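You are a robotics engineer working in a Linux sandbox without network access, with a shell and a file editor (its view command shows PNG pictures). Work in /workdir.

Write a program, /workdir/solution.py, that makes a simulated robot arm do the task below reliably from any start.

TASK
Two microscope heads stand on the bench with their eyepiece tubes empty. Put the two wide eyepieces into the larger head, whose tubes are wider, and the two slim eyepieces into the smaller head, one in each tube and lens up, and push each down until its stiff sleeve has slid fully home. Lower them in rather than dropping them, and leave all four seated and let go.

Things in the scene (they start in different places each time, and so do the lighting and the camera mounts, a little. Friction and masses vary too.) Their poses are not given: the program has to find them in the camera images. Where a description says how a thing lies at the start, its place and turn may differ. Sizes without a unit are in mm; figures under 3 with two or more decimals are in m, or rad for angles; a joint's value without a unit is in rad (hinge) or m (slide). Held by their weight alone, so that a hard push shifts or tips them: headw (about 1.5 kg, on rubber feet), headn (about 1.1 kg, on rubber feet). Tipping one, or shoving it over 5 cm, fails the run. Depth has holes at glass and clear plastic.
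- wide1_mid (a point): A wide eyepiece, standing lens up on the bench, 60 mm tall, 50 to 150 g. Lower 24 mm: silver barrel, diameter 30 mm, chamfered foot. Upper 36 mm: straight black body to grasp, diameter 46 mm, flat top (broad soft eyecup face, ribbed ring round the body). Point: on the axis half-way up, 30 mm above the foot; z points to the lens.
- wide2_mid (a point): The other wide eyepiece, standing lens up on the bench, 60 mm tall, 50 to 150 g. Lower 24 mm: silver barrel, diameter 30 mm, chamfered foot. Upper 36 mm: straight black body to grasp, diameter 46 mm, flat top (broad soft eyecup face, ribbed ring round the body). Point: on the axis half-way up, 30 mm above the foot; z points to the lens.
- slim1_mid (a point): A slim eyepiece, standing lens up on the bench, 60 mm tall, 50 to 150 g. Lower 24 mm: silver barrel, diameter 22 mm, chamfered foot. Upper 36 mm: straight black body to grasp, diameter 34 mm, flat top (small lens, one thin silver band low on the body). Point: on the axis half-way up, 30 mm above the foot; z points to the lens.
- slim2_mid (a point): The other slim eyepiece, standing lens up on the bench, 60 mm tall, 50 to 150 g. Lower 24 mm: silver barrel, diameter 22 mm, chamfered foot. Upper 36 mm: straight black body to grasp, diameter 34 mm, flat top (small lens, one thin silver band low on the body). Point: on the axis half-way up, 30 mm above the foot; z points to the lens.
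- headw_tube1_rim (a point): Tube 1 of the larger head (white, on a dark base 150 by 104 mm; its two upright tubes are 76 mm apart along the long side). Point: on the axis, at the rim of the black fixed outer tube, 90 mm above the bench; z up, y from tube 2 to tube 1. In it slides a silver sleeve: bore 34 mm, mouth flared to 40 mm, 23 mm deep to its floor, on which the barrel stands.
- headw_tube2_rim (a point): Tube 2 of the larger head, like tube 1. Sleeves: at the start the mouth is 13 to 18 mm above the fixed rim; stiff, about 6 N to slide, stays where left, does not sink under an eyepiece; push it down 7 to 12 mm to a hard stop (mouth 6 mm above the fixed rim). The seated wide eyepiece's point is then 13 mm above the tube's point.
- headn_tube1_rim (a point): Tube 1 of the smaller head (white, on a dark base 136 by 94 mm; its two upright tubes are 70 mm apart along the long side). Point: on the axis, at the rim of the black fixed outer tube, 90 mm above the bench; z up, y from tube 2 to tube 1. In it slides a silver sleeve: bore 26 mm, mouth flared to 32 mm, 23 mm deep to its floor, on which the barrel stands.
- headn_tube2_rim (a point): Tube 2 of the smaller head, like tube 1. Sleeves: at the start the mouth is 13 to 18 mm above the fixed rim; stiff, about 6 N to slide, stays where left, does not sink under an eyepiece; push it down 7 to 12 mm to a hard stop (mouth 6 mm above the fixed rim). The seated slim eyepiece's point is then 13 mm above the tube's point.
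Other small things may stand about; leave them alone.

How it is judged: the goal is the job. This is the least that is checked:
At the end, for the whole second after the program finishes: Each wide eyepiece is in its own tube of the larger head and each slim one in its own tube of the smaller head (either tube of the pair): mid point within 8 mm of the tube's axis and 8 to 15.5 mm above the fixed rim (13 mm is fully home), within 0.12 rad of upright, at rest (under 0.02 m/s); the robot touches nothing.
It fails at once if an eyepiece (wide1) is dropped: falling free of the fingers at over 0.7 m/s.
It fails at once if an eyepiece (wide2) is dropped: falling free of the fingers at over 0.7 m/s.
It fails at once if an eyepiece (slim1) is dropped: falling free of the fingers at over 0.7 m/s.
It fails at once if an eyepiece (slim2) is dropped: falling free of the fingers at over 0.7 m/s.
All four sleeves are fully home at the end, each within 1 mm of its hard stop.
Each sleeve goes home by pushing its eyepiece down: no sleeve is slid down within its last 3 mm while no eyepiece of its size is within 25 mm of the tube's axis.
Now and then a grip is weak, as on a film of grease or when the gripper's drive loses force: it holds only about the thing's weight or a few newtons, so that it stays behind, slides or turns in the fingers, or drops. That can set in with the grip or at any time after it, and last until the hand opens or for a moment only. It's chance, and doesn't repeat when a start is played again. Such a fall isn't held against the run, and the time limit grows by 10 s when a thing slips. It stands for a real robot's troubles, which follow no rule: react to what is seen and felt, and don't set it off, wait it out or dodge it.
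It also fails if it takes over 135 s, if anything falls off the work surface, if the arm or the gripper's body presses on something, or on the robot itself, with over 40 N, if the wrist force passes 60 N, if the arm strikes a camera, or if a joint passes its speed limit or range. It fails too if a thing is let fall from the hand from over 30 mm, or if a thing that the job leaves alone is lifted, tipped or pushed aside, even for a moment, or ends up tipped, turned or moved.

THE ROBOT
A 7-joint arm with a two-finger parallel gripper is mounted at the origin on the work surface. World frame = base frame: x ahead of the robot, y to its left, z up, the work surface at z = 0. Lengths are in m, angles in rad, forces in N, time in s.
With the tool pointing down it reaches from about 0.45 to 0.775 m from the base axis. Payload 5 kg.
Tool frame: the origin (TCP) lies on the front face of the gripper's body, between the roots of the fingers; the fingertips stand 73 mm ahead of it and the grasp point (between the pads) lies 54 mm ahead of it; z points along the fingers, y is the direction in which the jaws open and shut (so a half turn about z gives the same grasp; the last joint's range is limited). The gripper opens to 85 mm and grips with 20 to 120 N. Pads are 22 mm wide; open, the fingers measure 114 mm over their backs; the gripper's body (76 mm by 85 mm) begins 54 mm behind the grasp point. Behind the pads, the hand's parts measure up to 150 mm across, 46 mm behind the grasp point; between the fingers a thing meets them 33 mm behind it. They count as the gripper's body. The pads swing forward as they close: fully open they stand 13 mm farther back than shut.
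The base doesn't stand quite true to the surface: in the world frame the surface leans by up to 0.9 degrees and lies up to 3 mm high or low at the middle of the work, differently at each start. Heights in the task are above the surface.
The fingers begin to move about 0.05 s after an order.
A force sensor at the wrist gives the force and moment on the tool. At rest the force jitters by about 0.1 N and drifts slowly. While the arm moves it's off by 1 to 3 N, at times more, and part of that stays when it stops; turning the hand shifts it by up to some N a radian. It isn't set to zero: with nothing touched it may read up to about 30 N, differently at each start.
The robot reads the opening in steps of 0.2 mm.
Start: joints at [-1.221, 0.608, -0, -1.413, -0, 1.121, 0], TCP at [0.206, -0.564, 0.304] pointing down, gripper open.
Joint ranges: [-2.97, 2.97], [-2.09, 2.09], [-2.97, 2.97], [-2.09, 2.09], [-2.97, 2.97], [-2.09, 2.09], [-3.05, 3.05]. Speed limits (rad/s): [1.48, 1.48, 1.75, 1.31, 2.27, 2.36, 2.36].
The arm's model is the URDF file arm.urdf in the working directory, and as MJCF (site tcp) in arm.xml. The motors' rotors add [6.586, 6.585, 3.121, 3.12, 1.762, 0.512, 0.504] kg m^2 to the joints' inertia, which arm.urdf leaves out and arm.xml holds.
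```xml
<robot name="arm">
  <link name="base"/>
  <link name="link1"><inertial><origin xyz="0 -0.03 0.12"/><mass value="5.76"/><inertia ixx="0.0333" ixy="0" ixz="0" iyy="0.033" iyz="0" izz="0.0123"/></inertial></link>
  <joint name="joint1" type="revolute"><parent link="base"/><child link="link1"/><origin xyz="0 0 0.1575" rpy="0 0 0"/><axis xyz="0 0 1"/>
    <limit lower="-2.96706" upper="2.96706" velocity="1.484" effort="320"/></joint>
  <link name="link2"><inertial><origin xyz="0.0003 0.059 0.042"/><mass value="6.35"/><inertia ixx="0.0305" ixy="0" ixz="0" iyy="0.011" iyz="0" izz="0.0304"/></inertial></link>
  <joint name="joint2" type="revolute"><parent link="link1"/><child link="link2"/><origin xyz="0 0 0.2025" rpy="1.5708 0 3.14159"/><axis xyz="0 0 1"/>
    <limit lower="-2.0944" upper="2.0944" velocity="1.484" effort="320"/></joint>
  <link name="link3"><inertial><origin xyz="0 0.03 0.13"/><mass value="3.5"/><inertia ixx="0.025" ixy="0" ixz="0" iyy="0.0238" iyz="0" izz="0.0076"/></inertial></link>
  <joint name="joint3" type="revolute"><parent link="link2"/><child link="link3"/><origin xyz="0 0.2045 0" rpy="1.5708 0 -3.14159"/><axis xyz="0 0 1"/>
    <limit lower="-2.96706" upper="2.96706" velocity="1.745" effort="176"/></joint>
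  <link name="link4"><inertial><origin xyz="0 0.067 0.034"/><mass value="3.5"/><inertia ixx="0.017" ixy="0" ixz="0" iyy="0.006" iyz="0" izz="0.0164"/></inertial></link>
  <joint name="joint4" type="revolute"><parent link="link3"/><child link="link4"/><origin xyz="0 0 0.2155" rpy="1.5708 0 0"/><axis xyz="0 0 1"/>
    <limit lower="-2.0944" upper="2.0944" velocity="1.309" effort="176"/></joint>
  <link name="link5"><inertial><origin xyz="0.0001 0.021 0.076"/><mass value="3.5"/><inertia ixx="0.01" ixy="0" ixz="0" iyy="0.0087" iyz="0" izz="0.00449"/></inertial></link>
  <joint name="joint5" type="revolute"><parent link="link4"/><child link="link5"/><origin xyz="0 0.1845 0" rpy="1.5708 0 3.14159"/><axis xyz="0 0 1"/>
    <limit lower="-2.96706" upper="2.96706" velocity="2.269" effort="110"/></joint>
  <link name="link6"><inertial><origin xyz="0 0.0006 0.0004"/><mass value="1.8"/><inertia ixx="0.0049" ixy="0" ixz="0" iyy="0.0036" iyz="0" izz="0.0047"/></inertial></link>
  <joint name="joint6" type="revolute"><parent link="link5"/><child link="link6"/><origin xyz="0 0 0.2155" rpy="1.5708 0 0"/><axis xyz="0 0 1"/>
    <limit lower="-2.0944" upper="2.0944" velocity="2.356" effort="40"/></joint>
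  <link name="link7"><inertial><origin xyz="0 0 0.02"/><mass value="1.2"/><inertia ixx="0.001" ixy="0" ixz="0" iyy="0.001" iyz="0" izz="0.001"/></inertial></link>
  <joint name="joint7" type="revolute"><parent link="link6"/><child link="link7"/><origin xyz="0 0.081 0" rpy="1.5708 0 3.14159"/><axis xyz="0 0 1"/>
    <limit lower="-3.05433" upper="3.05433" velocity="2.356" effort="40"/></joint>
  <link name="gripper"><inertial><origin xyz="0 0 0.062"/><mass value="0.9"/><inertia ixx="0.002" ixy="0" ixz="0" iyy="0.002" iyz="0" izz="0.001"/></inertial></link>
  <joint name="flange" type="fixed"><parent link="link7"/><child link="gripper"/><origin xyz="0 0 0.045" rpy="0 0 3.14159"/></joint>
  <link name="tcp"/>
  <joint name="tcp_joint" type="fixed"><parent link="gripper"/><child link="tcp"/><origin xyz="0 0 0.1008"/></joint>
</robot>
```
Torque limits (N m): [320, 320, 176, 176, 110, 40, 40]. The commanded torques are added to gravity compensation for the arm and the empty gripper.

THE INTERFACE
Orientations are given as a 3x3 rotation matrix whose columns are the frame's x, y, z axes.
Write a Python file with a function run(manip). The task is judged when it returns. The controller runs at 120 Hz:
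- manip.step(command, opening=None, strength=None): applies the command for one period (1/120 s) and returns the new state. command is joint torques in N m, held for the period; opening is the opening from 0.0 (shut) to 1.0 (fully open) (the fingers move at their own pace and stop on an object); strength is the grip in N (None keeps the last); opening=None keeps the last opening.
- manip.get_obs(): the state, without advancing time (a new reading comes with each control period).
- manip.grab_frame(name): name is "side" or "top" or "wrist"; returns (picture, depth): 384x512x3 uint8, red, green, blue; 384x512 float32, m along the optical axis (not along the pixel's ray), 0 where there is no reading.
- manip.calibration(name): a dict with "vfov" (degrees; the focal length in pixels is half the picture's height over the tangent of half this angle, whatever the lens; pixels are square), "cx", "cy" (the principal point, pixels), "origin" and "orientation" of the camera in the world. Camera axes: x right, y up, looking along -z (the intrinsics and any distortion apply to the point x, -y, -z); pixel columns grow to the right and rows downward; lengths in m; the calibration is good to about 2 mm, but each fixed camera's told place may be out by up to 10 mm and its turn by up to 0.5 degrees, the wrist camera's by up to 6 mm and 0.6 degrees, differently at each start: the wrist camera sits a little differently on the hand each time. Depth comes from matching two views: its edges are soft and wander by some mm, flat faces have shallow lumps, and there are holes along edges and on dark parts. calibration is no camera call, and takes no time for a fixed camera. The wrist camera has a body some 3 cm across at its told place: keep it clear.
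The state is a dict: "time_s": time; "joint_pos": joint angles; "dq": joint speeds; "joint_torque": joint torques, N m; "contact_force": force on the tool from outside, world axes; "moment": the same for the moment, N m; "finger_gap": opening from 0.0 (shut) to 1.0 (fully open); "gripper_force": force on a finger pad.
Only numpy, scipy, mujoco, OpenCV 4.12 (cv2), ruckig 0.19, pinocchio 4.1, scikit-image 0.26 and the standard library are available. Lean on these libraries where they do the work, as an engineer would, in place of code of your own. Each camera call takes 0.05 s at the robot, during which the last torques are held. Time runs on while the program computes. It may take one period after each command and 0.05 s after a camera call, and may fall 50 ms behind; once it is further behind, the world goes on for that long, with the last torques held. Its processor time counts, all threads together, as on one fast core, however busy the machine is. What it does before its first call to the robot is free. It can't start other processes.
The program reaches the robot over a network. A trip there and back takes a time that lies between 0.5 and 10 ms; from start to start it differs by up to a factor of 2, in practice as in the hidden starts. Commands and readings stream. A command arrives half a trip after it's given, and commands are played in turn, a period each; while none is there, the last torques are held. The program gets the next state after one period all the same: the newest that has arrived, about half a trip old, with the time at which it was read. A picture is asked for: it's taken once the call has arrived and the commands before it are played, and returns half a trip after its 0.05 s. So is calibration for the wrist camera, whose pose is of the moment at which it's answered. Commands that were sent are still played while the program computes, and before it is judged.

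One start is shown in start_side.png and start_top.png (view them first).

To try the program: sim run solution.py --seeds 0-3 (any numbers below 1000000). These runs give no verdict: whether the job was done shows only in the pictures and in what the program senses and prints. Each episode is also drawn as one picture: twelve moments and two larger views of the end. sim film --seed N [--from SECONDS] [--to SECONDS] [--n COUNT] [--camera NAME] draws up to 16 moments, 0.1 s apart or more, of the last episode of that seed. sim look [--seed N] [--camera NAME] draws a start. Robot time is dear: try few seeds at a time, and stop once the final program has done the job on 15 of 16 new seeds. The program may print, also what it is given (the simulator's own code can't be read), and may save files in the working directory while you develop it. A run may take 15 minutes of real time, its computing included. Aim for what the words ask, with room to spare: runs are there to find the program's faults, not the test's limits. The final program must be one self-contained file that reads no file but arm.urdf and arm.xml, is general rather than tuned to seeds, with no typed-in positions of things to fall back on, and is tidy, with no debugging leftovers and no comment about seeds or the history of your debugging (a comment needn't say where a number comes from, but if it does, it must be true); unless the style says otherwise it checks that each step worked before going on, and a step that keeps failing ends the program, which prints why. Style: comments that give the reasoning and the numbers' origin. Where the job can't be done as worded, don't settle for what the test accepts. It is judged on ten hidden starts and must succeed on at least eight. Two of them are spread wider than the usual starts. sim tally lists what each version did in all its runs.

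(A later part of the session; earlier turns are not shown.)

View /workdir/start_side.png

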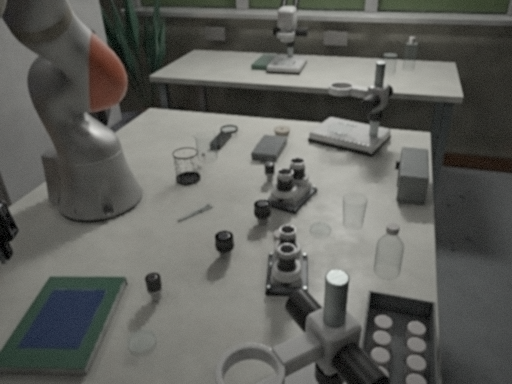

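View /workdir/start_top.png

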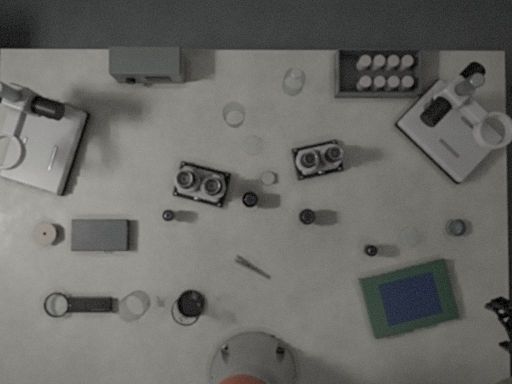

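```bash
cd /workdir; cat > solution.py <<'E'
"""Seat four eyepieces in the tubes of two microscope heads.

1. The top camera finds the heads, the eyepieces and the clutter, to about 1 cm.
2. The wrist camera sees each head from several sides. One fit over these views gives
   the camera's true mount, the bench plane and the four sleeve mouths. The told mount
   (6 mm out) would not do: a barrel has 2 mm of play to each side in its bore.
3. Each eyepiece goes round a look-then-act loop until it is both felt and seen to be
   home. The action follows from where it is seen, so a slip needs no script of its
   own: standing, it is inserted; in its tube, pressed; fallen over, stood up again.

Units are m, rad, N and s. "Height" is measured from the bench, along its normal.
"""
from dataclasses import dataclass
from itertools import combinations, product
from typing import NamedTuple

import cv2
import mujoco
import numpy as np
import ruckig
from scipy import linalg, ndimage
from scipy.interpolate import CubicSpline
from scipy.optimize import least_squares
from scipy.spatial import cKDTree
from scipy.spatial.transform import Rotation, Slerp


class Size(NamedTuple):
    """Radii of an eyepiece and of its sleeve's mouth."""
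    name: str
    body: float
    barrel: float
    mouth: float


# From the task description.
WIDE = Size("wide", 0.023, 0.015, 0.020)
SLIM = Size("slim", 0.017, 0.011, 0.016)
LENGTH = 0.060
BARREL_LENGTH = 0.024
SLEEVE_DEPTH = 0.023
MOUTH_HOME = 0.096                      # fixed rim at 90 mm, plus 6 mm
MOUTH_HIGHEST = 0.108                   # fixed rim plus 18 mm
FOOT_HOME = MOUTH_HOME - SLEEVE_DEPTH
TOP_HOME = FOOT_HOME + LENGTH
PERIOD = 1 / 120
TIME_LIMIT = 135.0
JOINT_SPEED = np.array([1.48, 1.48, 1.75, 1.31, 2.27, 2.36, 2.36])
FULL_GAP = 0.085
PAD_TO_TIP = 0.019                      # tips at 73 mm, grasp point at 54 mm

# Design choices.
GRIP_FORCE = 70.0       # carries PUSH_FORCE on two pads down to a friction of 0.15
PUSH_FORCE = 20.0       # three times the sleeve's 6 N, a third of the wrist's limit
BUMP_FORCE = 10.0       # clear of the 1 to 3 N the sensor is off by in motion
GRASP_LEVEL = 0.048     # pad centres above the foot: the tips stay 6 mm off the sleeve
SAFE_HEIGHT = TOP_HOME + 0.030          # clears seated eyepieces even if the load slides
ROOM = 0.015            # clearance beyond which more is of no use
MAX_INSERT_LEAN = 0.45  # leaning further, the hand nears the neighbouring eyepiece
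MAX_ACTIONS = 7         # per eyepiece; one that lands lens down needs four in all
X, Y, Z = np.eye(3)


class Failure(Exception):
    """A step cannot be done; the message says why."""


# ---------------------------------------------------------------- geometry

class Pose(NamedTuple):
    p: np.ndarray
    R: np.ndarray

    def __matmul__(self, other):
        return Pose(self.outer(other.p), self.R @ other.R)

    def inverse(self):
        return Pose(-self.p @ self.R, self.R.T)

    def outer(self, points):
        return points @ self.R.T + self.p

    def inner(self, points):
        return (points - self.p) @ self.R

    def shifted(self, offset):
        return Pose(self.p + offset, self.R)

    @property
    def axis(self):
        return self.R[:, 2]


def norm(v):
    return np.linalg.norm(v, axis=-1)


def turn(rotvec):
    return Rotation.from_rotvec(rotvec).as_matrix()


def angle(a, b):
    return np.arccos(np.clip(a @ b, -1, 1))


def frame_along(axis):
    """Some orientation with its z along `axis`."""
    z = axis / norm(axis)
    y = np.cross(z, X if abs(z[0]) < 0.9 else Z)
    y /= norm(y)
    return np.column_stack([np.cross(y, z), y, z])


def pointing_down(yaw, lean=0.0):
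    """Tool orientation with the camera's side towards `yaw`, leant about the jaw axis."""
    return turn(yaw * Z) @ turn(np.pi * X) @ turn(lean * Y)


def bearing(p):
    return np.arctan2(p[1], p[0])


def thinned(points, count):
    return points[::max(1, len(points) // count)]


def plane_pose(slope_x, slope_y, level):
    return Pose(level * Z, frame_along(np.array([-slope_x, -slope_y, 1.0])))


def fit_plane(points, bands):
    """Slopes and level of a near-level plane, dropping outliers band by band."""
    design = np.column_stack([points[:, :2], np.ones(len(points))])
    keep = np.ones(len(points), bool)
    for band in bands:
        plane = np.linalg.lstsq(design[keep], points[keep, 2], rcond=None)[0]
        keep = abs(design @ plane - points[:, 2]) < band
    return plane


def cylinder_points(pose, radius, low, high):
    around, along = np.meshgrid(np.linspace(0, 2 * np.pi, 20, endpoint=False),
                                np.linspace(low, high, 4))
    local = np.stack([radius * np.cos(around), radius * np.sin(around), along], -1)
    return pose.outer(local.reshape(-1, 3))


def tip_reach(gap):
    """Fingertips ahead of the TCP: 73 mm shut, 13 mm less open, on a swinging link."""
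    return 0.073 - 0.013 * (gap / FULL_GAP) ** 2


def hand_clearance(tool, gap, points):
    """Distance from the hand to the nearest of the points, counted up to ROOM."""
    # Boxes round the sizes in the robot's description, as lowest and highest corner.
    finger, link = gap / 2 + 0.0145, gap / 2 + 0.028
    boxes = np.array([
        [[-0.012, -finger, 0.030], [0.012, finger, tip_reach(gap)]],    # pads
        [[-0.020, -link, 0.000], [0.020, link, 0.036]],                 # finger links
        [[-0.020, -0.075, -0.030], [0.020, 0.075, 0.015]],              # knuckles
        [[-0.038, -0.043, -0.100], [0.038, 0.043, 0.000]],              # body
        [[0.030, -0.040, -0.095], [0.095, 0.005, -0.045]],              # camera
        [[-0.070, -0.070, -0.300], [0.070, 0.070, -0.100]]])            # wrist
    local = tool.inner(points)
    local = local[(abs(local[:, :2]) < 0.095 + ROOM).all(1), None]
    outside = np.maximum(np.maximum(boxes[:, 0] - local, local - boxes[:, 1]), 0)
    return norm(outside).min(initial=ROOM)


# ---------------------------------------------------------------- arm

class Arm:
    """Kinematics, torque control and guarded moves. Joint 3 is kept at zero."""

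    BANDWIDTH = 22.0    # rad/s; leaves phase margin for a 10 ms trip plus a period
    # Contact stiffness (x, y, z, three turns, joint 3). Soft sideways, so that the
    # sleeve's flare steers the hand with 2 to 3 N and does not shove the head.
    CONTACT_STIFFNESS = np.array([800.0, 800, 4000, 200, 200, 200, 1000])

    def __init__(self, manip):
        self.model = mujoco.MjModel.from_xml_path("arm.xml")
        self.model.opt.gravity[:] = 0           # the robot compensates gravity itself
        self.data = mujoco.MjData(self.model)
        mujoco.mj_kinematics(self.model, self.data)
        levels = [self.data.body(name).xpos[2] for name in ("link2", "link4", "link6")]
        self.links = np.diff([0, *levels, self.data.site("tcp").xpos[2]])
        self.manip = manip
        self.state = manip.get_obs()
        self.q_ref = self.state["joint_pos"].copy()
        self.integral = np.zeros(7)
        self.force = self.state["contact_force"].copy()
        self.gap_ref = FULL_GAP
        self.soft = False

    def forward(self, q):
        self.data.qpos[:] = q
        mujoco.mj_kinematics(self.model, self.data)
        site = self.data.site("tcp")
        return Pose(site.xpos.copy(), site.xmat.reshape(3, 3).copy())

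    def solve(self, tool):
        """Elbow-up joint angles (two-link arm, spherical wrist), or None out of reach."""
        shoulder, upper, fore, hand = self.links
        wrist = tool.p - hand * tool.axis - shoulder * Z
        cosine = (wrist @ wrist - upper ** 2 - fore ** 2) / (2 * upper * fore)
        if abs(cosine) > 0.98:
            return None
        elbow = np.arccos(cosine)
        pitch = (np.arctan2(norm(wrist[:2]), wrist[2])
                 - np.arctan2(fore * np.sin(elbow), upper + fore * cosine))
        forearm = turn(bearing(wrist) * Z) @ turn((pitch + elbow) * Y)
        rest = forearm.T @ tool.R @ turn(np.pi * Z)
        if rest[2, 2] > 0.98:                   # wrist within 0.2 rad of its singularity
            return None
        q = np.array([bearing(wrist), pitch, 0, -elbow,
                      *Rotation.from_matrix(rest).as_euler("ZYZ")])
        return q if (abs(q) < self.model.jnt_range[:, 1] - 0.015).all() else None

    def reaches(self, *tools):
        """Whether all poses are in reach, with some range left for small corrections."""
        limit = self.model.jnt_range[:, 1] - [0.1, 0.1, 0.1, 0.03, 0.6, 0.1, 0.2]
        return all(q is not None and (abs(q) < limit).all() for q in map(self.solve, tools))

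    def effort(self, tool):
        """Time to a reachable pose at full joint speed."""
        return (abs(self.solve(tool) - self.q_ref) / JOINT_SPEED).max()

    @property
    def tool(self):
        return self.forward(self.state["joint_pos"])

    @property
    def target(self):
        return self.forward(self.q_ref)

    @property
    def gap(self):
        return self.state["finger_gap"] * FULL_GAP

    def step(self, speed=0.0, accel=0.0):
        """One period of computed-torque control towards q_ref."""
        model, data = self.model, self.data
        data.qpos[:], data.qvel[:] = self.q_ref, speed
        mujoco.mj_forward(model, data)
        inertia = np.zeros((7, 7))
        for row, unit in zip(inertia, np.eye(7)):
            mujoco.mj_mulM(model, data, row, unit)
        error = self.q_ref - self.state["joint_pos"]
        if self.soft:
            # Split the Cartesian spring into modes, so that each is damped alike.
            jacobian = np.zeros((7, 7))
            mujoco.mj_jacSite(model, data, jacobian[:3], jacobian[3:6], model.site("tcp").id)
            jacobian[6, 2] = 1
            squares, modes = linalg.eigh(jacobian.T * self.CONTACT_STIFFNESS @ jacobian, inertia)
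            rate = modes * np.minimum(np.sqrt(squares), self.BANDWIDTH) @ modes.T @ inertia
        else:
            # The integral takes up the load's weight; in contact it would wind up.
            rate = self.BANDWIDTH * np.eye(7)
            self.integral = np.clip(self.integral + 4 * PERIOD * error, -0.003, 0.003)
        damping = 1.6 * (speed - self.state["dq"])              # damping ratio 0.8
        feedback = rate @ (rate @ (error + self.integral) + damping)
        torque = inertia @ (accel + feedback) + data.qfrc_bias
        self.state = self.manip.step(torque, self.gap_ref / FULL_GAP, GRIP_FORCE)
        self.force += 0.4 * (self.state["contact_force"] - self.force)

    def hold(self, seconds=PERIOD):
        for _ in range(round(seconds / PERIOD)):
            self.step()

    def set_gap(self, gap):
        """Order a finger gap and wait until the fingers have stopped."""
        self.gap_ref = gap
        self.hold(0.15)                         # they start 0.05 s late
        for _ in range(20):
            before = self.gap
            self.hold(0.08)
            if abs(self.gap - before) < 0.0003:  # the reading's step is 0.2 mm
                return

    def follow(self, tools, speed, stop=None):
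        """Move through evenly spaced poses. Returns False if `stop` cut the move short."""
        knots = [self.q_ref] + [self.solve(tool) for tool in tools[1:]]
        if any(q is None for q in knots) or abs(np.diff(knots, axis=0)).max() > 1.5:
            raise Failure(f"the way to {tools[-1].p.round(3)} leaves the arm's reach")
        grid = np.linspace(0, 1, len(knots))
        path = CubicSpline(grid, knots)
        joint_rate = abs(path(grid, 1)).max(0) + 1e-3
        length = norm(np.diff([tool.p for tool in tools], axis=0)).sum() + 1e-4
        # At most 70 % of the joints' speed limits, and 1 m/s^2 to be gentle on the load.
        request, timing = ruckig.InputParameter(1), ruckig.Trajectory(1)
        request.current_position, request.target_position = [0.0], [1.0]
        request.max_velocity = [min(speed / length, (0.7 * JOINT_SPEED / joint_rate).min())]
        request.max_acceleration = [min(1.0 / length, (2.5 * JOINT_SPEED / joint_rate).min())]
        request.max_jerk = [8 * request.max_acceleration[0]]
        ruckig.Ruckig(1).calculate(request, timing)
        for t in np.arange(PERIOD, timing.duration + PERIOD, PERIOD):
            (s,), (ds,), (dds,) = timing.at_time(min(t, timing.duration))
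            self.q_ref = path(s)
            self.step(path(s, 1) * ds, path(s, 1) * dds + path(s, 2) * ds ** 2)
            if stop and stop():
                return False
        return True

    def line(self, goal, speed, stop=None):
        start, grid = self.target, np.linspace(0, 1, 8)
        turns = Slerp([0, 1], Rotation.from_matrix([start.R, goal.R]))(grid).as_matrix()
        tools = [Pose(start.p + s * (goal.p - start.p), R) for s, R in zip(grid, turns)]
        return self.follow(tools, speed, stop)

    def guard(self, limit):
        """A stop condition: the wrist force has changed by `limit` from what it is now."""
        zero = self.force.copy()
        return lambda: norm(self.force - zero) > limit

    def unload(self):
        """End a contact: take the tension out of the spring, then hold stiffly there."""
        self.line(self.tool, 0.05)
        self.soft = False


# ---------------------------------------------------------------- vision

def camera_points(depth, calibration):
    """A depth picture as points in the camera's frame, NaN where there is no reading."""
    rows, columns = np.indices(depth.shape)
    focal = depth.shape[0] / 2 / np.tan(np.radians(calibration["vfov"]) / 2)
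    rays = np.stack([(columns - calibration["cx"]) / focal,
                     (calibration["cy"] - rows) / focal, -np.ones(depth.shape)], -1)
    return rays * np.where(depth > 0, depth, np.nan)[..., None]


def camera_pose(calibration):
    return Pose(np.asarray(calibration["origin"]), np.asarray(calibration["orientation"]))


def find_bench(points):
    """The bench's frame. With all calibration errors it is within 4 cm of z = 0."""
    low = thinned(points[abs(points[..., 2]) < 0.04], 4000)
    return plane_pose(*fit_plane(low, (0.015, 0.008, 0.005, 0.003, 0.003)))


def blobs(mask, least):
    labels, _ = ndimage.label(mask)
    return [pixels for pixels in ndimage.value_indices(labels, ignore_value=0).values()
            if len(pixels[0]) >= least]


def enclosing_circle(xy):
    centre, radius = cv2.minEnclosingCircle((1000 * xy).astype(np.float32))
    return np.array(centre) / 1000, radius / 1000


class Overview:
    """The top camera's view: place, height and brightness per pixel (about 3 mm each)."""

    def __init__(self, arm):
        frames = []
        for _ in range(3):                      # averaged, for less noise and fewer holes
            frames.append(arm.manip.grab_frame("top"))
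            arm.hold(0.05)
        pictures, depths = map(np.array, zip(*frames))
        depth = depths.sum(0) / np.maximum((depths > 0).sum(0), 1)
        self.glass = ndimage.binary_opening(depth == 0, np.ones((4, 4)))
        depth = np.where(depth > 0, depth, cv2.medianBlur(depth.astype(np.float32), 5))
        calibration = arm.manip.calibration("top")
        camera = camera_pose(calibration)
        points = camera.outer(camera_points(depth, calibration))
        self.height = find_bench(points).inner(points)[..., 2]
        arm.hold(0.05)
        # Pixels without depth are placed where their ray meets the bench.
        rays = camera_points(np.ones_like(depth), calibration)[depth == 0] @ camera.R.T
        points[depth == 0] = camera.p - rays * camera.p[2] / rays[:, 2:]
        self.xy = points[..., :2]
        grey = cv2.cvtColor(pictures[0], cv2.COLOR_RGB2GRAY)
        self.shade = cv2.blur(grey, (2, 2)) / (cv2.medianBlur(grey, 61) + 1.0)  # bench = 1
        self.workspace = (abs(norm(self.xy) - 0.6) < 0.27) & (self.xy[..., 0] > 0)
        arm.hold(0.05)

    def heads(self):
        """Pairs of tube places: round things of a tube's height, 70 or 76 mm apart."""
        tubes = []
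        for blob in blobs((self.height > 0.076) & self.workspace, 40):
            centre, radius = enclosing_circle(self.xy[blob])
            if 0.085 < self.height[blob].max() < 0.118 and 0.012 < radius < 0.034:
                tubes.append(centre)
        return [pair for pair in combinations(tubes, 2) if 0.06 < norm(pair[0] - pair[1]) < 0.087]

    def eyepieces(self, tubes):
        """Places and radii of small dark things about 60 mm tall, darkest first."""
        mask = (self.height > 0.045) & self.workspace
        # The white drum under each tube is about as tall as an eyepiece.
        mask[mask] = cKDTree(tubes).query(self.xy[mask])[0] > 0.042
        found = []
        for blob in blobs(mask, 25):
            centre, radius = enclosing_circle(self.xy[blob])
            shade = np.median(self.shade[blob])
            if (abs(np.percentile(self.height[blob], 85) - LENGTH) < 0.009
                    and 0.009 < radius < 0.032 and shade < 0.85):
                found.append((shade, centre, radius))
        return [entry[1:] for entry in sorted(found, key=lambda entry: entry[0])]


def find_mouth(points, bench, guess):
    """Centre and radius of the sleeve mouth near `guess`, or None."""
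    local = bench.inner(points)
    local = local[abs(local[:, 2] - 0.102) < 0.014]             # mouths: 96 to 108 mm
    circle = np.append(bench.inner(guess)[:2], 0.018)
    for reach in (0.036, 0.028):        # first allowing for the guess's error, then tight
        near = local[norm(local[:, :2] - circle[:2]) < reach]
        if len(near) < 200:
            return None
        level = np.percentile(near[:, 2], 93)
        rim = thinned(near[near[:, 2] > level - 0.003, :2], 400)
        circle = least_squares(lambda c: norm(rim - c[:2]) - c[2], circle,
                               loss="soft_l1", f_scale=0.002).x
    sectors = np.histogram(bearing((rim - circle[:2]).T), 12, (-np.pi, np.pi))[0]
    if (sectors > 0).sum() < 9 or not SLIM.mouth - 0.002 < circle[2] < WIDE.mouth + 0.002:
        return None
    return bench.outer(np.append(circle[:2], level)), circle[2]


def find_upright(points, bench, guess):
    """Pose (at the foot) and size of an upright eyepiece, from its top face; or None."""
    local = bench.inner(points)
    top = bench.inner(guess) + LENGTH * Z
    local = local[abs(local[:, 2] - top[2]) < 0.016]
    core = local[norm(local[:, :2] - top[:2]) < 0.012]
    if len(core) < 100:
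        return None
    face = local[(abs(local[:, 2] - np.median(core[:, 2])) < 0.003)
                 & (norm(local[:, :2] - top[:2]) < 0.045)]
    centre = top[:2]
    for _ in range(5):                  # mean shift, so that neighbours are left out
        disc = face[norm(face[:, :2] - centre) < WIDE.body + 0.005]
        if len(disc) < 400:
            return None
        centre = disc[:, :2].mean(0)
    centre, radius = enclosing_circle(disc[:, :2])
    size = min(WIDE, SLIM, key=lambda s: abs(s.body - radius))
    area = cv2.contourArea(cv2.convexHull((1000 * disc[:, :2]).astype(np.float32))) / 1e6
    plane = fit_plane(disc[norm(disc[:, :2] - centre) < 0.8 * radius], (0.002, 0.002))
    # Each limit allows for the soft edges and the lumps in the depth.
    if (abs(radius - size.body) > 0.002 or area < 0.8 * np.pi * radius ** 2
            or norm(plane[:2]) > 0.1):
        return None
    foot = np.append(centre, plane @ np.append(centre, 1) - LENGTH)
    return Pose(bench.outer(foot), bench.R), size


def surface_distance(points, foot, axis, size):
    """Signed distance from points to an eyepiece: two cylinders, end to end."""
    along = (points - foot) @ axis
    across = norm(points - foot - along[:, None] * axis)
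    parts = []
    for radius, low, high in ((size.barrel, 0, LENGTH), (size.body, BARREL_LENGTH, LENGTH)):
        side, end = across - radius, np.maximum(low - along, along - high)
        parts.append(np.hypot(np.maximum(side, 0), np.maximum(end, 0))
                     + np.minimum(np.maximum(side, end), 0))
    return np.minimum(*parts)


def fit_eyepiece(points, start, size, pinched=False):
    """Refine an eyepiece's pose. Returns it and the share of points within 1.5 mm of it.

    Pinched between the pads, it can only slide and turn in the x-z plane of `start`.
    """
    free = [0, 2, 4] if pinched else [0, 1, 2, 3, 4]
    local = start.inner(points)

    def moved(values):
        change = np.zeros(6)
        change[free] = values
        R = turn(change[3:] / (LENGTH / 2))     # turns count as the ends' travel
        return Pose(change[:3] + LENGTH / 2 * (Z - R[:, 2]), R)

    def residuals(values):
        pose = moved(values)
        return surface_distance(local, pose.p, pose.axis, size)

    values = np.zeros(len(free))
    for scale in (0.004, 0.001):                # first to pull in, then to shed outliers
        values = least_squares(residuals, values, loss="cauchy", f_scale=scale,
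                               x_scale=0.01, ftol=1e-4, gtol=None, max_nfev=15).x
    return start @ moved(values), np.mean(abs(residuals(values)) < 0.0015)


def calibrate(mount, views, mouths):
    """Fit the camera's mount, the bench and the mouths so that all views agree.

    A view holds the tool's pose, and in the camera's frame the bench and the mouths seen.
    """
    def unpack(x):
        return mount @ Pose(x[:3], turn(x[3:6])), plane_pose(*x[6:9]), x[9:].reshape(-1, 3)

    def residuals(x):
        true_mount, bench, centres = unpack(x)
        # Weights: the mount's stated tolerance, and the scatter between views.
        terms = [x[:3] / 0.004, x[3:6] / 0.007]
        for tool, seen_bench, seen_mouths in views:
            camera = tool @ true_mount
            plane = bench.inverse() @ camera @ seen_bench
            terms += [plane.axis[:2] / 0.001, plane.p[2:] / 0.0005]
            terms += [(camera.outer(p) - centres[i]) / 0.0003 for i, p in seen_mouths.items()]
        return np.concatenate(terms)

    return unpack(least_squares(residuals, np.append(np.zeros(9), mouths), max_nfev=4).x)


# ---------------------------------------------------------------- the job

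@dataclass(eq=False)
class Tube:
    mouth: np.ndarray
    size: Size


@dataclass(eq=False)
class Eyepiece:
    pose: Pose                  # origin at the foot, z towards the lens
    size: Size
    identified: bool = False    # the wrist camera has confirmed it and its size
    felt_stop: bool = False     # its last push ended on the sleeve's hard stop
    seated: bool = False


class Job:
    def __init__(self, manip):
        self.arm = Arm(manip)
        self.parked = self.arm.target           # the start is out of the top camera's way
        self.lens = manip.calibration("wrist")
        self.mount = self.arm.tool.inverse() @ camera_pose(self.lens)
        self.bench = plane_pose(0, 0, 0)
        self.overview = Overview(self.arm)
        self.overview_shift = np.zeros(2)       # the top camera's error
        self.background = None                  # its heights without the eyepieces
        self.clutter = None                     # points on all that stays where it is
        self.tubes, self.pieces = [], []

    def say(self, text):
        print(f"{self.arm.state['time_s']:6.1f} s  {text}")

    # ---- what is where

    def height(self, points):
        return self.bench.inner(points)[..., 2]

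    def at_height(self, point, height):
        return point + (height - self.height(point)) * self.bench.axis

    def from_overview(self, xy, height):
        return self.bench.outer(np.concatenate(
            [xy + self.overview_shift, np.asarray(height)[..., None]], -1))

    def map_clutter(self, eyepiece_places):
        view = self.overview
        self.background = np.nan_to_num(view.height)
        for xy in eyepiece_places:
            self.background[norm(view.xy - xy) < WIDE.body + 0.012] = 0
        # Glass has no depth; it counts as a low dish.
        height = np.where(view.glass, 0.015, self.background)
        mask = (height > 0.008) & (abs(norm(view.xy) - 0.6) < 0.35)
        # The arm itself is in the picture, above the line from its base to the hand.
        side = np.cross(Z, self.parked.p)[:2] / norm(self.parked.p[:2])
        mask &= abs(view.xy @ side) > 0.13
        mask[::2] = False                       # 6 mm between rows is dense enough
        self.clutter = self.from_overview(view.xy[mask], height[mask])
        self.arm.hold(0.05)

    def obstacles(self, but=None):
        """Points on everything that stands on the bench, except the eyepiece `but`."""
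        parts = [self.clutter]
        parts += [cylinder_points(Pose(t.mouth, self.bench.R), t.size.mouth + 0.002, -0.04, 0)
                  for t in self.tubes]
        parts += [cylinder_points(e.pose, e.size.body, 0, LENGTH)
                  for e in self.pieces if e is not but]
        return np.vstack(parts)

    def tube_holding(self, piece):
        """The tube of the right size in whose bore the eyepiece stands, if any."""
        for tube in self.tubes:
            offset = norm(self.at_height(piece.pose.p, 0) - self.at_height(tube.mouth, 0))
            # A foot that is caught on the mouth can't get lower than MOUTH_HOME.
            if (tube.size is piece.size and offset < 0.006
                    and self.height(piece.pose.p) < MOUTH_HOME - 0.007
                    and angle(piece.pose.axis, self.bench.axis) < 0.2):
                return tube
        return None

    # ---- getting about

    def raised(self, tool, held=None):
        """The pose above `tool` where the tips, and a held eyepiece, are at a safe height."""
        ends = [tip_reach(0) * Z] + ([held.p] if held else [])
        lowest = self.height(tool.outer(np.array(ends))).min()
        return tool.shifted(max(0, SAFE_HEIGHT - lowest) * self.bench.axis)

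    def rise(self, held=None):
        goal = self.raised(self.arm.target, held)
        if norm(goal.p - self.arm.target.p) > 0.005:
            self.arm.line(goal, 0.25)

    def travel(self, goal):
        """Swing to a raised pose in joint space, level, or arching over tall things."""
        arm, grid = self.arm, np.linspace(0, 1, 13)
        q_goal = arm.solve(goal)
        if q_goal is None:
            raise Failure(f"{goal.p.round(3)} is out of reach")
        swing = [arm.forward(arm.q_ref + s * (q_goal - arm.q_ref)) for s in grid]
        tall = self.clutter[self.height(self.clutter) > TOP_HOME]
        for arch in (0, 0.05, 0.10, 0.15):
            levels = swing[0].p[2] + grid * (goal.p[2] - swing[0].p[2]) + arch * np.sin(np.pi * grid)
            tools = [tool.shifted((z - tool.p[2]) * Z) for tool, z in zip(swing, levels)]
            room = [hand_clearance(tool, FULL_GAP, tall) for tool in tools]
            if min(room) >= 0.7 * min(room[0], room[-1]):
                arm.follow(tools, 0.6)
                return
        raise Failure(f"no clear way to {goal.p.round(3)}")

    def go_look(self, point, yaws, lean=0.0, held=None):
        """Aim the wrist camera at a point from the handiest of the yaws, if any will do."""
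        obstacles, options = self.obstacles(), []
        # On the tool's axis, 130 mm out, a point is seen just beyond the fingertips.
        # A held eyepiece hides that place, so then it is put more to the camera's side.
        in_view = np.array([0.055 if held else 0.005, 0, 0.13])
        for yaw in yaws:
            R = pointing_down(yaw, lean)
            tool = self.raised(Pose(point - R @ in_view, R), held)
            if self.arm.reaches(tool) and hand_clearance(tool, FULL_GAP, obstacles) >= 0.01:
                options.append(tool)
        if options:
            if not held:
                self.arm.gap_ref = FULL_GAP
            self.travel(min(options, key=self.arm.effort))
        return bool(options)

    def any_yaw(self):
        return bearing(self.arm.target.R[:, 0]) + np.arange(8) * np.pi / 4

    def scan(self, with_hand=False):
        """What the wrist camera sees, as points in the world."""
        arm = self.arm
        arm.hold(0.1)
        _, depth = arm.manip.grab_frame("wrist")
        points = self.mount.outer(camera_points(depth, self.lens)[depth > 0])
        if not with_hand:
            points = points[points[:, 2] > tip_reach(arm.gap) + 0.01]
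        arm.hold()
        return arm.tool.outer(points)

    # ---- finding things

    def survey(self):
        heads = self.overview.heads()
        if len(heads) != 2:
            raise Failure(f"the top camera shows {len(heads)} microscope heads, not 2")
        heads.sort(key=lambda pair: abs(bearing(pair[0]) - bearing(self.parked.p)))
        places = np.reshape(heads, (4, 2))
        candidates = self.overview.eyepieces(places)
        if len(candidates) < 4:
            raise Failure(f"the top camera shows {len(candidates)} eyepieces, not 4")
        self.map_clutter([xy for xy, _ in candidates])

        mouths = self.from_overview(places, np.full(4, MOUTH_HIGHEST))
        views, radii = [], [[] for _ in mouths]
        # Opposite yaws reveal the mount's sideways error, and leaning its lengthwise one.
        stances = [(-1.5, -0.25), (0.0, 0.0), (1.5, 0.25), (1.5, -0.25)]
        for pair, order in (([0, 1], stances), ([2, 3], stances[::-1])):
            for yaw, lean in order:
                middle = mouths[pair].mean(0)
                if not self.go_look(middle, [bearing(middle) + yaw], lean):
                    continue
                points = self.scan()
                camera, bench, seen = self.arm.tool @ self.mount, find_bench(points), {}
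                for i in pair:
                    if found := find_mouth(points, bench, mouths[i]):
                        mouths[i] = found[0]
                        seen[i] = camera.inner(found[0])
                        radii[i].append(found[1])
                    self.arm.hold()
                below = Pose(bench.outer(bench.inner(middle) * [1, 1, 0]), bench.R)
                views.append((self.arm.tool, camera.inverse() @ below, seen))
        if min(map(len, radii)) < 1 or sum(map(len, radii)) < 8:
            raise Failure("the wrist camera could not make out the sleeves' mouths")
        self.mount, self.bench, mouths = calibrate(self.mount, views, mouths)
        self.arm.hold(0.1)
        for mouth, seen in zip(mouths, radii):
            size = min(WIDE, SLIM, key=lambda s: abs(s.mouth - np.median(seen)))
            self.tubes.append(Tube(mouth, size))
        if sum(tube.size is WIDE for tube in self.tubes) != 2:
            raise Failure("the tubes seen are not two wide and two slim ones")

        self.overview_shift = (self.bench.inner(mouths)[:, :2] - places).mean(0)
        self.map_clutter([xy for xy, _ in candidates])
        for xy, radius in candidates:
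            size = min(WIDE, SLIM, key=lambda s: abs(s.body - radius))
            self.pieces.append(Eyepiece(Pose(self.from_overview(xy, 0.0), self.bench.R), size))

    def see_upright(self, piece):
        """Look for the eyepiece standing where it should be, and update its pose."""
        if not self.go_look(piece.pose.p + LENGTH * self.bench.axis, self.any_yaw()):
            return False
        for _ in range(2):                      # holes in the depth differ between frames
            found = find_upright(self.scan(), self.bench, piece.pose.p)
            if found and (found[1] is piece.size or not piece.identified):
                piece.pose, piece.size = found
                piece.identified = True
                return True
        return False

    def see_any_way_up(self, piece, place):
        """Look for the eyepiece near a place, from two sides, and update its pose."""
        known, clouds = cKDTree(self.obstacles(but=piece)), []
        for yaws in (slice(None), slice(2, 7)):  # the second at least a quarter turn on
            if self.go_look(place, self.any_yaw()[yaws]):
                points = self.scan()
                points = points[(norm(points - place) < 0.055) & (self.height(points) > 0.008)]
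                points = points[::5][known.query(points[::5])[0] > 0.008]
                if len(points) < 80:
                    return False
                clouds.append(thinned(points, 200))
        if not clouds:
            return False
        points, fits = np.vstack(clouds), []
        level_axes = [turn(yaw * Z) @ X for yaw in np.arange(8) * np.pi / 4]
        for axis in [Z, -Z] + level_axes:
            middle = np.append(np.median(points[:, :2], axis=0), np.percentile(points[:, 2], 90))
            middle[2] -= LENGTH / 2 if axis[2] else piece.size.body
            start = Pose(middle - LENGTH / 2 * axis, frame_along(axis))
            fits.append(fit_eyepiece(points, start, piece.size))
            self.arm.hold(2 * PERIOD)
        pose, share = max(fits, key=lambda fit: fit[1])
        if share < 0.55:
            return False
        piece.pose = pose
        return True

    def locate(self, piece):
        """Find an eyepiece again: where it was left, or else wherever something is new."""
        if angle(piece.pose.axis, self.bench.axis) < 0.3 and self.see_upright(piece):
            return
        if self.see_any_way_up(piece, piece.pose.outer(LENGTH / 2 * Z)):
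            return
        self.say(f"searching for the {piece.size.name} eyepiece")
        others = [e.pose.outer(LENGTH / 2 * Z) for e in self.pieces if e is not piece]
        for _ in range(3):                      # it may still be rolling
            self.travel(self.parked)
            view = Overview(self.arm)
            new = (view.height - self.background > 0.018) & (view.height < 0.18) & view.workspace
            points = self.from_overview(view.xy, view.height)
            new[new] = cKDTree(others).query(points[new])[0] > 0.042
            for blob in sorted(blobs(new, 30), key=lambda blob: -len(blob[0]))[:2]:
                place = np.median(points[blob], axis=0) - 0.01 * Z
                if self.see_any_way_up(piece, place):
                    return
        raise Failure(f"a {piece.size.name} eyepiece is nowhere to be seen within reach")

    def holding(self, piece):
        return abs(self.arm.gap - 2 * piece.size.body) < 0.004

    def see_in_hand(self, piece, held):
        """The eyepiece's pose in the tool's frame, last known as `held`; None if gone."""
        if not self.holding(piece):
            return None
        points = self.scan(with_hand=True)
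        tool = self.arm.tool
        for tube in self.tubes:
            points = points[(points[:, 2] > tube.mouth[2] + 0.003)
                            | (abs(points[:, :2] - tube.mouth[:2]).max(1) > 0.04)]
        points = tool.inner(points[self.height(points) > 0.008])
        points = points[(abs(points[:, 1]) < piece.size.body - 0.005)       # not the pads
                        & (abs(points[:, 0]) < 0.06) & (abs(points[:, 2] - 0.07) < 0.048)]
        if len(points) < 300:
            return None
        seen, share = fit_eyepiece(thinned(points, 400), held, piece.size, pinched=True)
        self.arm.hold()
        # Within the picture's noise, the pose known from the grasp is the better one.
        slid, turned = norm(seen.p - held.p), angle(seen.axis, held.axis)
        if share > 0.5 and (slid > 0.003 or turned > 0.06):
            self.say(f"it has slipped in the fingers by {1000 * slid:.0f} mm, {turned:.2f} rad")
            held = seen
        piece.pose = tool @ held
        return held

    # ---- handling

    def grasps(self, piece, leans):
        """Clear, reachable grasps, best first, as the eyepiece's pose in the tool's frame.

        The jaws always close across the body; `lean` is between its axis and the hand's.
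        """
        gap = self.open_gap(piece)
        pads = (tip_reach(2 * piece.size.body) - PAD_TO_TIP) * Z
        tips = np.array(list(product((-0.011, 0.011), (-gap / 2, gap / 2), [pads[2] + PAD_TO_TIP])))
        obstacles = self.obstacles(but=piece)
        obstacles = obstacles[norm(obstacles - piece.pose.p) < 0.35]
        options = []
        for lean in leans:
            # Leaning far, the pads go to the body's middle to stay on it.
            level = GRASP_LEVEL if abs(lean) <= MAX_INSERT_LEAN else (BARREL_LENGTH + LENGTH) / 2
            for yaw in np.arange(24) * np.pi / 12:
                R = pointing_down(yaw, lean)
                tool = piece.pose @ Pose(level * Z - R @ pads, R)
                slant = angle(-tool.axis, self.bench.axis)
                lift = max(0, 0.004 - self.height(tool.outer(tips)).min())  # tips off the bench
                tool = tool.shifted(lift * self.bench.axis)
                if slant > 1.0 or lift > 0.011 or not self.arm.reaches(tool, self.raised(tool)):
                    continue
                room = hand_clearance(tool, gap, obstacles)
                if room > 0.003:
                    # Room counts most, then level jaws, an upright hand and a short way.
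                    cost = (-5 * room / ROOM + 10 * abs(tool.R[:, 1] @ self.bench.axis)
                            + 3 * slant + 0.5 * self.arm.effort(self.raised(tool)))
                    spun = piece.pose @ Pose(np.zeros(3), turn(yaw * Z))
                    options.append((cost, tool, tool.inverse() @ spun))
            self.arm.hold(2 * PERIOD)
        return [option[1:] for option in sorted(options, key=lambda option: option[0])]

    @staticmethod
    def open_gap(piece):
        """9 mm to each side: ample for the camera's error, yet slim among neighbours."""
        return 2 * piece.size.body + 0.018

    def release(self, piece):
        self.arm.set_gap(self.open_gap(piece))
        self.rise()

    def pick(self, piece, tool, held):
        """Grasp and lift. Returns the eyepiece's pose in the hand, None if that failed."""
        arm = self.arm
        arm.gap_ref = self.open_gap(piece)
        self.travel(self.raised(tool))
        bump = arm.guard(BUMP_FORCE)
        if not arm.line(tool, 0.12, bump):
            self.say("touched something on the way down")
            self.rise()
            return None
        arm.set_gap(0.0)
        # A short lift first: what stays behind or slides out now is still standing.
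        if self.holding(piece):
            arm.line(tool.shifted(0.008 * self.bench.axis), 0.05)
        if self.see_in_hand(piece, held) is not held:
            self.say("the grip did not hold; letting go to try again")
            if self.holding(piece):
                arm.line(tool, 0.03, arm.guard(BUMP_FORCE))
            self.release(piece)
            return None
        self.rise(held)
        return held

    def carry(self, piece, held, goal):
        """Bring the eyepiece above the pose `goal`. Returns its pose in the hand, or None."""
        if self.holding(piece):
            self.travel(self.raised(goal @ held.inverse(), held))
        seen = self.see_in_hand(piece, held)
        if seen is None:
            self.say("the eyepiece has fallen from the fingers")
        elif seen is not held:
            self.travel(self.raised(goal @ seen.inverse(), seen))
        return seen

    def push(self, goal, stop=lambda: False):
        """Push softly down to `goal`. True if a hard stop was met within 3 mm of it."""
        arm, up = self.arm, self.bench.axis
        zero = arm.force.copy()

        def short_by():
            return (arm.tool.p - goal.p) @ up

        def force():
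            return (arm.force - zero) @ up

        # The spring needs its end some 5 to 10 mm beyond the hand to make PUSH_FORCE.
        beyond = goal.shifted(-0.014 * up)
        for _ in range(3):
            arm.line(beyond, 0.014, lambda: force() > PUSH_FORCE or short_by() < -0.003 or stop())
            arm.hold(0.1)
            before = short_by()
            arm.hold(0.15)
            if before < -0.003 or stop():
                break
            if force() > 0.7 * PUSH_FORCE and before - short_by() < 0.0002:
                return abs(before) < 0.003
        return False

    def seat_for(self, piece, held):
        """The best free tube for this grasp and the seated eyepiece's pose, or None."""
        taken = [self.tube_holding(e) for e in self.pieces if e is not piece]
        waiting = [e.pose.p for e in self.pieces if e is not piece and not e.seated]
        obstacles, options = self.obstacles(but=piece), []
        obstacles = obstacles[self.height(obstacles) > MOUTH_HIGHEST + 0.002]
        for tube in self.tubes:
            if tube.size is not piece.size or tube in taken:
                continue
            # A filled tube is in the way of picking up an eyepiece right next to it.
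            crowding = sum(norm((p - tube.mouth)[:2]) < 0.1 for p in waiting)
            for yaw in np.arange(16) * np.pi / 8:
                seat = Pose(self.at_height(tube.mouth, FOOT_HOME), self.bench.R @ turn(yaw * Z))
                tool = seat @ held.inverse()
                above = self.raised(tool, held)
                room = hand_clearance(tool, self.open_gap(piece), obstacles)
                if room > 0.003 and self.arm.reaches(tool, above):
                    cost = -5 * room / ROOM + crowding + 0.5 * self.arm.effort(above)
                    options.append((cost, tube, seat))
            self.arm.hold(2 * PERIOD)
        return min(options, key=lambda option: option[0])[1:] if options else None

    def insert(self, piece):
        """Take a roughly upright eyepiece to a free tube, lower it in and push it home."""
        arm = self.arm
        for tool, held in self.grasps(piece, (0, -0.2, 0.2, -MAX_INSERT_LEAN, MAX_INSERT_LEAN)):
            if choice := self.seat_for(piece, held):
                break
        else:
            raise Failure(f"no clear grasp that takes a {piece.size.name} eyepiece to its tube")
        tube, seat = choice
        held = self.pick(piece, tool, held)
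        if not held:
            return
        for _ in range(3):
            held = self.carry(piece, held, seat)
            if not held:
                return
            home = seat @ held.inverse()
            depth = self.height(tube.mouth) - FOOT_HOME
            at_mouth = home.shifted((depth + 0.004) * self.bench.axis)
            at_floor = home.shifted((depth - SLEEVE_DEPTH + 0.003) * self.bench.axis)
            bump = arm.guard(BUMP_FORCE)

            def trouble():
                return bump() or not self.holding(piece)

            if arm.line(at_mouth, 0.10, trouble):
                arm.soft = True
                if arm.line(at_floor, 0.035, trouble):
                    piece.felt_stop = self.push(home, lambda: not self.holding(piece))
            arm.unload()
            seen = self.see_in_hand(piece, held)
            piece.felt_stop &= seen is held
            if seen is None:
                piece.pose = seat               # it fell above the tube: look there first
            if seen is None or self.tube_holding(piece):
                self.release(piece)
                return
            self.say("the barrel did not go in; measuring the tube again")
            held = seen
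            self.rise(held)
            piece.pose = seat
            if self.go_look(tube.mouth, self.any_yaw(), held=held):
                if found := find_mouth(self.scan(), self.bench, tube.mouth):
                    tube.mouth = found[0]
                    seat = Pose(self.at_height(tube.mouth, FOOT_HOME), seat.R)
        raise Failure(f"a {piece.size.name} eyepiece will not go into its tube")

    def press(self, piece):
        """Push home an eyepiece that stands in its tube, with the fingertips on its top.

        This needs no friction, so it works however weak the grip is.
        """
        arm = self.arm
        gap = 2 * piece.size.body - 0.016       # the tips land on the rim, beside the lens
        top = piece.pose.outer(LENGTH * Z)
        turns = [self.bench.R @ pointing_down(yaw) for yaw in self.any_yaw()]
        tools = [Pose(self.at_height(top, TOP_HOME + tip_reach(gap)), R) for R in turns]
        tools = [tool for tool in tools if arm.reaches(tool, self.raised(tool))]
        if not tools:
            raise Failure(f"the top of a {piece.size.name} eyepiece is out of reach")
        home = min(tools, key=arm.effort)
        arm.gap_ref = gap
        self.travel(self.raised(home))
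        arm.set_gap(gap)
        near = home.shifted((self.height(top) - TOP_HOME + 0.005) * self.bench.axis)
        if arm.line(near, 0.06, arm.guard(BUMP_FORCE)):
            arm.soft = True
            piece.felt_stop = self.push(home)
        arm.unload()
        self.rise()

    def free_spots(self, near):
        """Bare places on the bench in easy reach, the roomy and near ones first."""
        view = self.overview
        # Flat things such as tweezers show only by their shade.
        marked = view.xy[(abs(view.shade - 1) > 0.25) & (view.height < 0.008) & view.workspace]
        things = cKDTree(np.vstack([marked + self.overview_shift, self.obstacles(but=near)[:, :2]]))
        spots = np.array([turn(yaw * Z) @ X * reach for reach, yaw in
                          product(np.arange(0.47, 0.70, 0.03), np.arange(-0.7, 0.71, 0.05))])
        room = things.query(spots[:, :2])[0]
        cost = norm(spots - near.pose.p) - 10 * np.minimum(room, 0.08)
        return [self.at_height(spots[i], 0) for i in np.argsort(cost) if room[i] > 0.045]

    def plan_quarter_turn(self, piece):
        """A grasp and a resting pose: upright if it lies, lying if it stands lens down.

        The hand shares the quarter turn, leaning one way to pick and the other to place.
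        """
        if angle(piece.pose.axis, self.bench.axis) > 2.4:
            leans = (-2.3, 2.3, -2.15, 2.15)
        else:
            leans = (-0.95, 0.95, -1.15, 1.15, -1.3, 1.3)
        obstacles = self.obstacles(but=piece)
        grasps = self.grasps(piece, leans)[:8]
        for spot, (tool, held) in product(self.free_spots(piece)[:24:3], grasps):
            if abs(leans[0]) < np.pi / 2:
                rest = Pose(np.zeros(3), np.eye(3))
            else:                               # on its side, with the hand uppermost
                R = turn(np.sign(held.inverse().axis[0]) * np.pi / 2 * Y)
                rest = Pose(piece.size.body * Z - LENGTH / 2 * R[:, 2], R)
            options = []
            for yaw in np.arange(12) * np.pi / 6:
                goal = Pose(spot, self.bench.R @ turn(yaw * Z)) @ rest
                end = goal @ held.inverse()
                if (self.arm.reaches(end, self.raised(end, held))
                        and hand_clearance(end, self.open_gap(piece), obstacles) > 0.01):
                    options.append((norm(self.arm.solve(end) - self.arm.solve(tool)), goal))
            self.arm.hold()
            if options:
                return tool, held, min(options, key=lambda option: option[0])[1]
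        raise Failure(f"no clear way to stand up a fallen {piece.size.name} eyepiece")

    def set_down(self, piece, held, goal):
        """Lower a held eyepiece until the bench is felt under it, and let go."""
        arm, up = self.arm, self.bench.axis
        held = self.carry(piece, held, goal)
        if not held:
            return
        end = goal @ held.inverse()
        if arm.line(end.shifted(0.01 * up), 0.15, arm.guard(BUMP_FORCE)):
            arm.hold(0.1)
            arm.soft = True
            arm.line(end.shifted(-0.006 * up), 0.015, arm.guard(BUMP_FORCE / 2))
        arm.unload()
        piece.pose = goal
        self.release(piece)

    def turn_over(self, piece):
        tool, held, goal = self.plan_quarter_turn(piece)
        if held := self.pick(piece, tool, held):
            self.set_down(piece, held, goal)

    def seat(self, piece):
        """Act and look again until the eyepiece is both felt and seen to be home."""
        for _ in range(MAX_ACTIONS):
            piece.felt_stop = False
            if self.tube_holding(piece):
                self.say(f"pressing a {piece.size.name} eyepiece home")
                self.press(piece)
            elif angle(piece.pose.axis, self.bench.axis) < 0.9:
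                self.say(f"inserting a {piece.size.name} eyepiece")
                self.insert(piece)
            else:
                self.say(f"turning a fallen {piece.size.name} eyepiece")
                self.turn_over(piece)
            self.locate(piece)
            proud = self.height(piece.pose.p) - FOOT_HOME
            if piece.felt_stop and self.tube_holding(piece) and proud < 0.002:
                piece.seated = True
                self.say(f"seated: hard stop felt, seen {1000 * proud:+.1f} mm from home")
                return
        raise Failure(f"a {piece.size.name} eyepiece is not home after {MAX_ACTIONS} tries")

    def run(self):
        self.survey()
        # Those next to a tube go first, while no seated eyepiece towers beside them.
        mouths = np.array([tube.mouth for tube in self.tubes])
        likely = sorted(self.pieces[:4], key=lambda e: norm(mouths - e.pose.p).min())
        for piece in likely + self.pieces[4:] + likely:
            if not piece.seated and self.see_upright(piece):
                self.seat(piece)
            if sum(e.seated for e in self.pieces) == 4:
                self.say("all four eyepieces are seated")
                return
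        raise Failure("the wrist camera did not recognise four standing eyepieces")


def run(manip):
    job = Job(manip)
    try:
        job.run()
    except Failure as reason:
        job.say(f"giving up: {reason}")
    job.arm.hold(0.3)
E
cat > dev/t.py <<'E'
import sys;sys.path.insert(0,'.')
from solution import *
import pickle,glob
class M:
    def __init__(s,D): s.D=D
    def get_obs(s): return s.D['obs']
    def step(s,*a): return s.D['obs']
    def grab_frame(s,n): return s.D[n][:2]
    def calibration(s,n): return s.D[n][2]
for f in glob.glob('data/cap*'):
    j=Job(M(pickle.load(open(f,'rb'))));h=j.overview.heads();print(h,j.overview.eyepieces(np.reshape(h,(4,2))))
q=np.array([.3,.7,0,-1.3,.5,1.,-2]);print(j.arm.solve(j.arm.forward(q)))
E
python dev/t.py
cat > dev/tail.py <<'E'

# ---- dev instrumentation
import pickle as _pk, time as _tm
np.set_printoptions(precision=2,suppress=True,linewidth=160)
_L=[];_FR=[]
_st=Arm.step
def _step(s,*a):
    _st(s,*a);o=s.state;_L.append((o['time_s'],s.q_ref,o['joint_pos'],o['contact_force'],o['finger_gap'],o['gripper_force'],s.soft,s.gap_ref))
Arm.step=_step
_cal=calibrate
def calibrate(m,v,mo):
    r=_cal(m,v,mo);d=m.inverse()@r[0]
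    e=np.array([(t@r[0]).outer(p)-r[2][i] for t,b,s in v for i,p in s.items()])
    print('  cal',(r[0].p-m.p)*1e3,Rotation.from_matrix(d.R).as_rotvec()*1e3,'bench',r[1].axis*1e3,r[1].outer(np.array([.55,0,0]))[2]*1e3,'n',len(v),len(e),'res',abs(e).max(0)*1e3,'h',r[1].inner(r[2])[:,2]*1e3);return r
_fe=fit_eyepiece
def fit_eyepiece(p,s,z,pinched=False):
    r=_fe(p,s,z,pinched)
    if pinched: print('     inhand',(r[0].p-s.p)*1e3,'%.3f share %.2f'%(angle(r[0].axis,s.axis),r[1]))
    elif r[1]>.5: print('     fit',r[0].p*1e3,r[0].axis,'%.2f'%r[1])
    return r
_pu=Job.push
def _push(s,g,*a):
    z=s.arm.force.copy();r=_pu(s,g,*a);print('     push',r,(s.arm.tool.p-g.p)*1e3,s.arm.force-z,'gap %.1f F %.0f'%(s.arm.gap*1e3,s.arm.state['gripper_force']));return r
Job.push=_push
_run=run
class _M:
    def __init__(s,m): s.m=m;s.step=m.step;s.get_obs=m.get_obs;s.calibration=m.calibration
    def grab_frame(s,n):
        r=s.m.grab_frame(n);_FR.append((n,s.m.get_obs(),r));return r
def run(manip):
    try:_run(_M(manip))
    finally:
        import os;n='data/r_%s.pkl'%os.urandom(3).hex();print(n)
        _pk.dump(dict(log=_L,fr=_FR),open(n,'wb'))
E
cat > dev/go.sh <<'E'
cat solution.py dev/tail.py $2 > dev/dbg.py; sim run dev/dbg.py --seeds $1
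E
time sh dev/go.sh 0-1
```

```text
[(array([0.65411505, 0.16683955]), array([0.6227782 , 0.09381409])), (array([ 0.62271295, -0.10922426]), array([ 0.61010394, -0.04172475]))] [(array([0.54399622, 0.21530035]), 0.02238677215576172), (array([0.59189722, 0.27798981]), 0.0261012020111084), (array([ 0.4593447 , -0.09234066]), 0.017158384323120116), (array([ 0.54705481, -0.34914871]), 0.019562129974365235)]
[(array([ 0.6592973 , -0.15526575]), array([ 0.63426965, -0.08446232])), (array([0.49562628, 0.27922327]), array([0.48681375, 0.20954616]))] [(array([ 0.55445782, -0.17956883]), 0.024204708099365233), (array([ 0.51181018, -0.36308804]), 0.01628970718383789), (array([0.38448212, 0.30942801]), 0.021063203811645507), (array([0.39553827, 0.15118317]), 0.015064191818237305)]
[ 0.2999975   0.70000091  0.         -1.30000319  0.50000145  0.99999842
 -2.00000402]
seed 0: ran (40.53 s, 0.06 s of it while the program computed)
  peaks (forces smoothed over 0.04 s; joint_speed as a share of its limit): {'wrist_N': 18.8, 'joint_speed': 0.7}
  printed:
      cal [ 2.24 -3.82  2.45] [ 1.16 -6.85 -6.18] bench [  0.76  -8.35 999.96] 1.1037344430361729 n 8 16 res [0.32 0.39 0.5 ] h [104.63 104.26 102.84 102.87]
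      12.8 s  inserting a wide eyepiece
         inhand [-0.53 -0.    0.25] 0.010 share 0.97
         inhand [-0.95 -0.    0.31] 0.001 share 0.97
         push True [-0.01 -0.08  1.14] [-0.38  0.06 14.77] gap 44.3 F 73
         inhand [-0.97 -0.    0.29] 0.000 share 0.98
      23.0 s  seated: hard stop felt, seen +1.1 mm from home
      24.1 s  inserting a wide eyepiece
         inhand [-0.58  0.   -0.16] 0.009 share 0.97
         inhand [  7.7   -0.   -14.41] 0.005 share 0.47
         inhand [  7.5  -0.  -14.5] 0.008 share 0.43
      30.3 s  the barrel did not go in; measuring the tube again
         inhand [  7.69  -0.   -14.66] 0.014 share 0.47
         inhand [  7.53  -0.   -14.32] 0.007 share 0.46
      33.9 s  the barrel did not go in; measuring the tube again
         inhand [  7.65  -0.   -14.49] 0.008 share 0.46
         inhand [  7.58  -0.   -14.59] 0.007 share 0.47
      37.4 s  the barrel did not go in; measuring the tube again
      38.9 s  giving up: a wide eyepiece will not go into its tube
    data/r_55baac.pkl
seed 1: ran (67.97 s, 0.12 s of it while the program computed)
  peaks (forces smoothed over 0.04 s; joint_speed as a share of its limit): {'wrist_N': 19.47, 'joint_speed': 0.7}
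  printed:
      cal [1.12 2.89 1.91] [ 1.57 -1.21 -4.1 ] bench [ 12.76   1.   999.92] -1.8466821482420892 n 8 16 res [0.34 0.33 0.43] h [106.15 104.93 106.68 102.55]
      13.2 s  inserting a slim eyepiece
         inhand [-1.34 -0.    0.62] 0.002 share 0.96
         inhand [-1.45 -0.    0.53] 0.001 share 0.96
         push False [ 0.05 -0.03  0.65] [-0.73 -0.16 11.67] gap 32.3 F 70
         inhand [-1.19 -0.    0.58] 0.004 share 0.97
      23.5 s  pressing a slim eyepiece home
         push True [0.23 0.05 1.79] [-0.23  0.09 14.39] gap 18.0 F 7
      27.1 s  seated: hard stop felt, seen +0.5 mm from home
      28.6 s  inserting a wide eyepiece
         inhand [-0.46 -0.    0.67] 0.005 share 0.97
         inhand [-0.61 -0.    0.67] 0.001 share 0.99
         push True [ 0.02 -0.01  1.05] [-0.82  0.06 14.82] gap 44.3 F 73
         inhand [-0.5  -0.    0.58] 0.004 share 0.99
      38.5 s  seated: hard stop felt, seen +0.7 mm from home
      40.2 s  inserting a wide eyepiece
         inhand [-0.93 -0.    0.66] 0.003 share 0.97
         inhand [-0.77 -0.    0.66] 0.006 share 0.97
         push True [ 0.06 -0.02  1.1 ] [-0.39  0.33 15.25] gap 44.3 F 73
         inhand [-0.79 -0.    0.75] 0.005 share 0.99
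      50.7 s  seated: hard stop felt, seen +0.7 mm from home
      52.0 s  inserting a slim eyepiece
         inhand [-0.52 -0.    0.45] 0.002 share 0.98
         inhand [-0.72  0.    0.26] 0.001 share 0.96
         push False [ 0.18  0.14 -3.45] [-0.03 -0.12  4.2 ] gap 33.2 F 25
         inhand [-0.17  0.   -3.67] 0.006 share 0.98
      61.2 s  it has slipped in the fingers by 4 mm, 0.01 rad
      62.8 s  pressing a slim eyepiece home
         push True [0.2  0.21 1.81] [-0.49  0.1  14.43] gap 18.0 F 7
      66.3 s  seated: hard stop felt, seen +0.6 mm from home
      66.3 s  all four eyepieces are seated
    data/r_56bdd6.pkl
seed 0 drawn, picture: /workdir/pics/film_7_0.png
seed 1 drawn, picture: /workdir/pics/film_7_1.png
2 run

real	1m25.466s
user	0m0.033s
sys	0m0.000s
```

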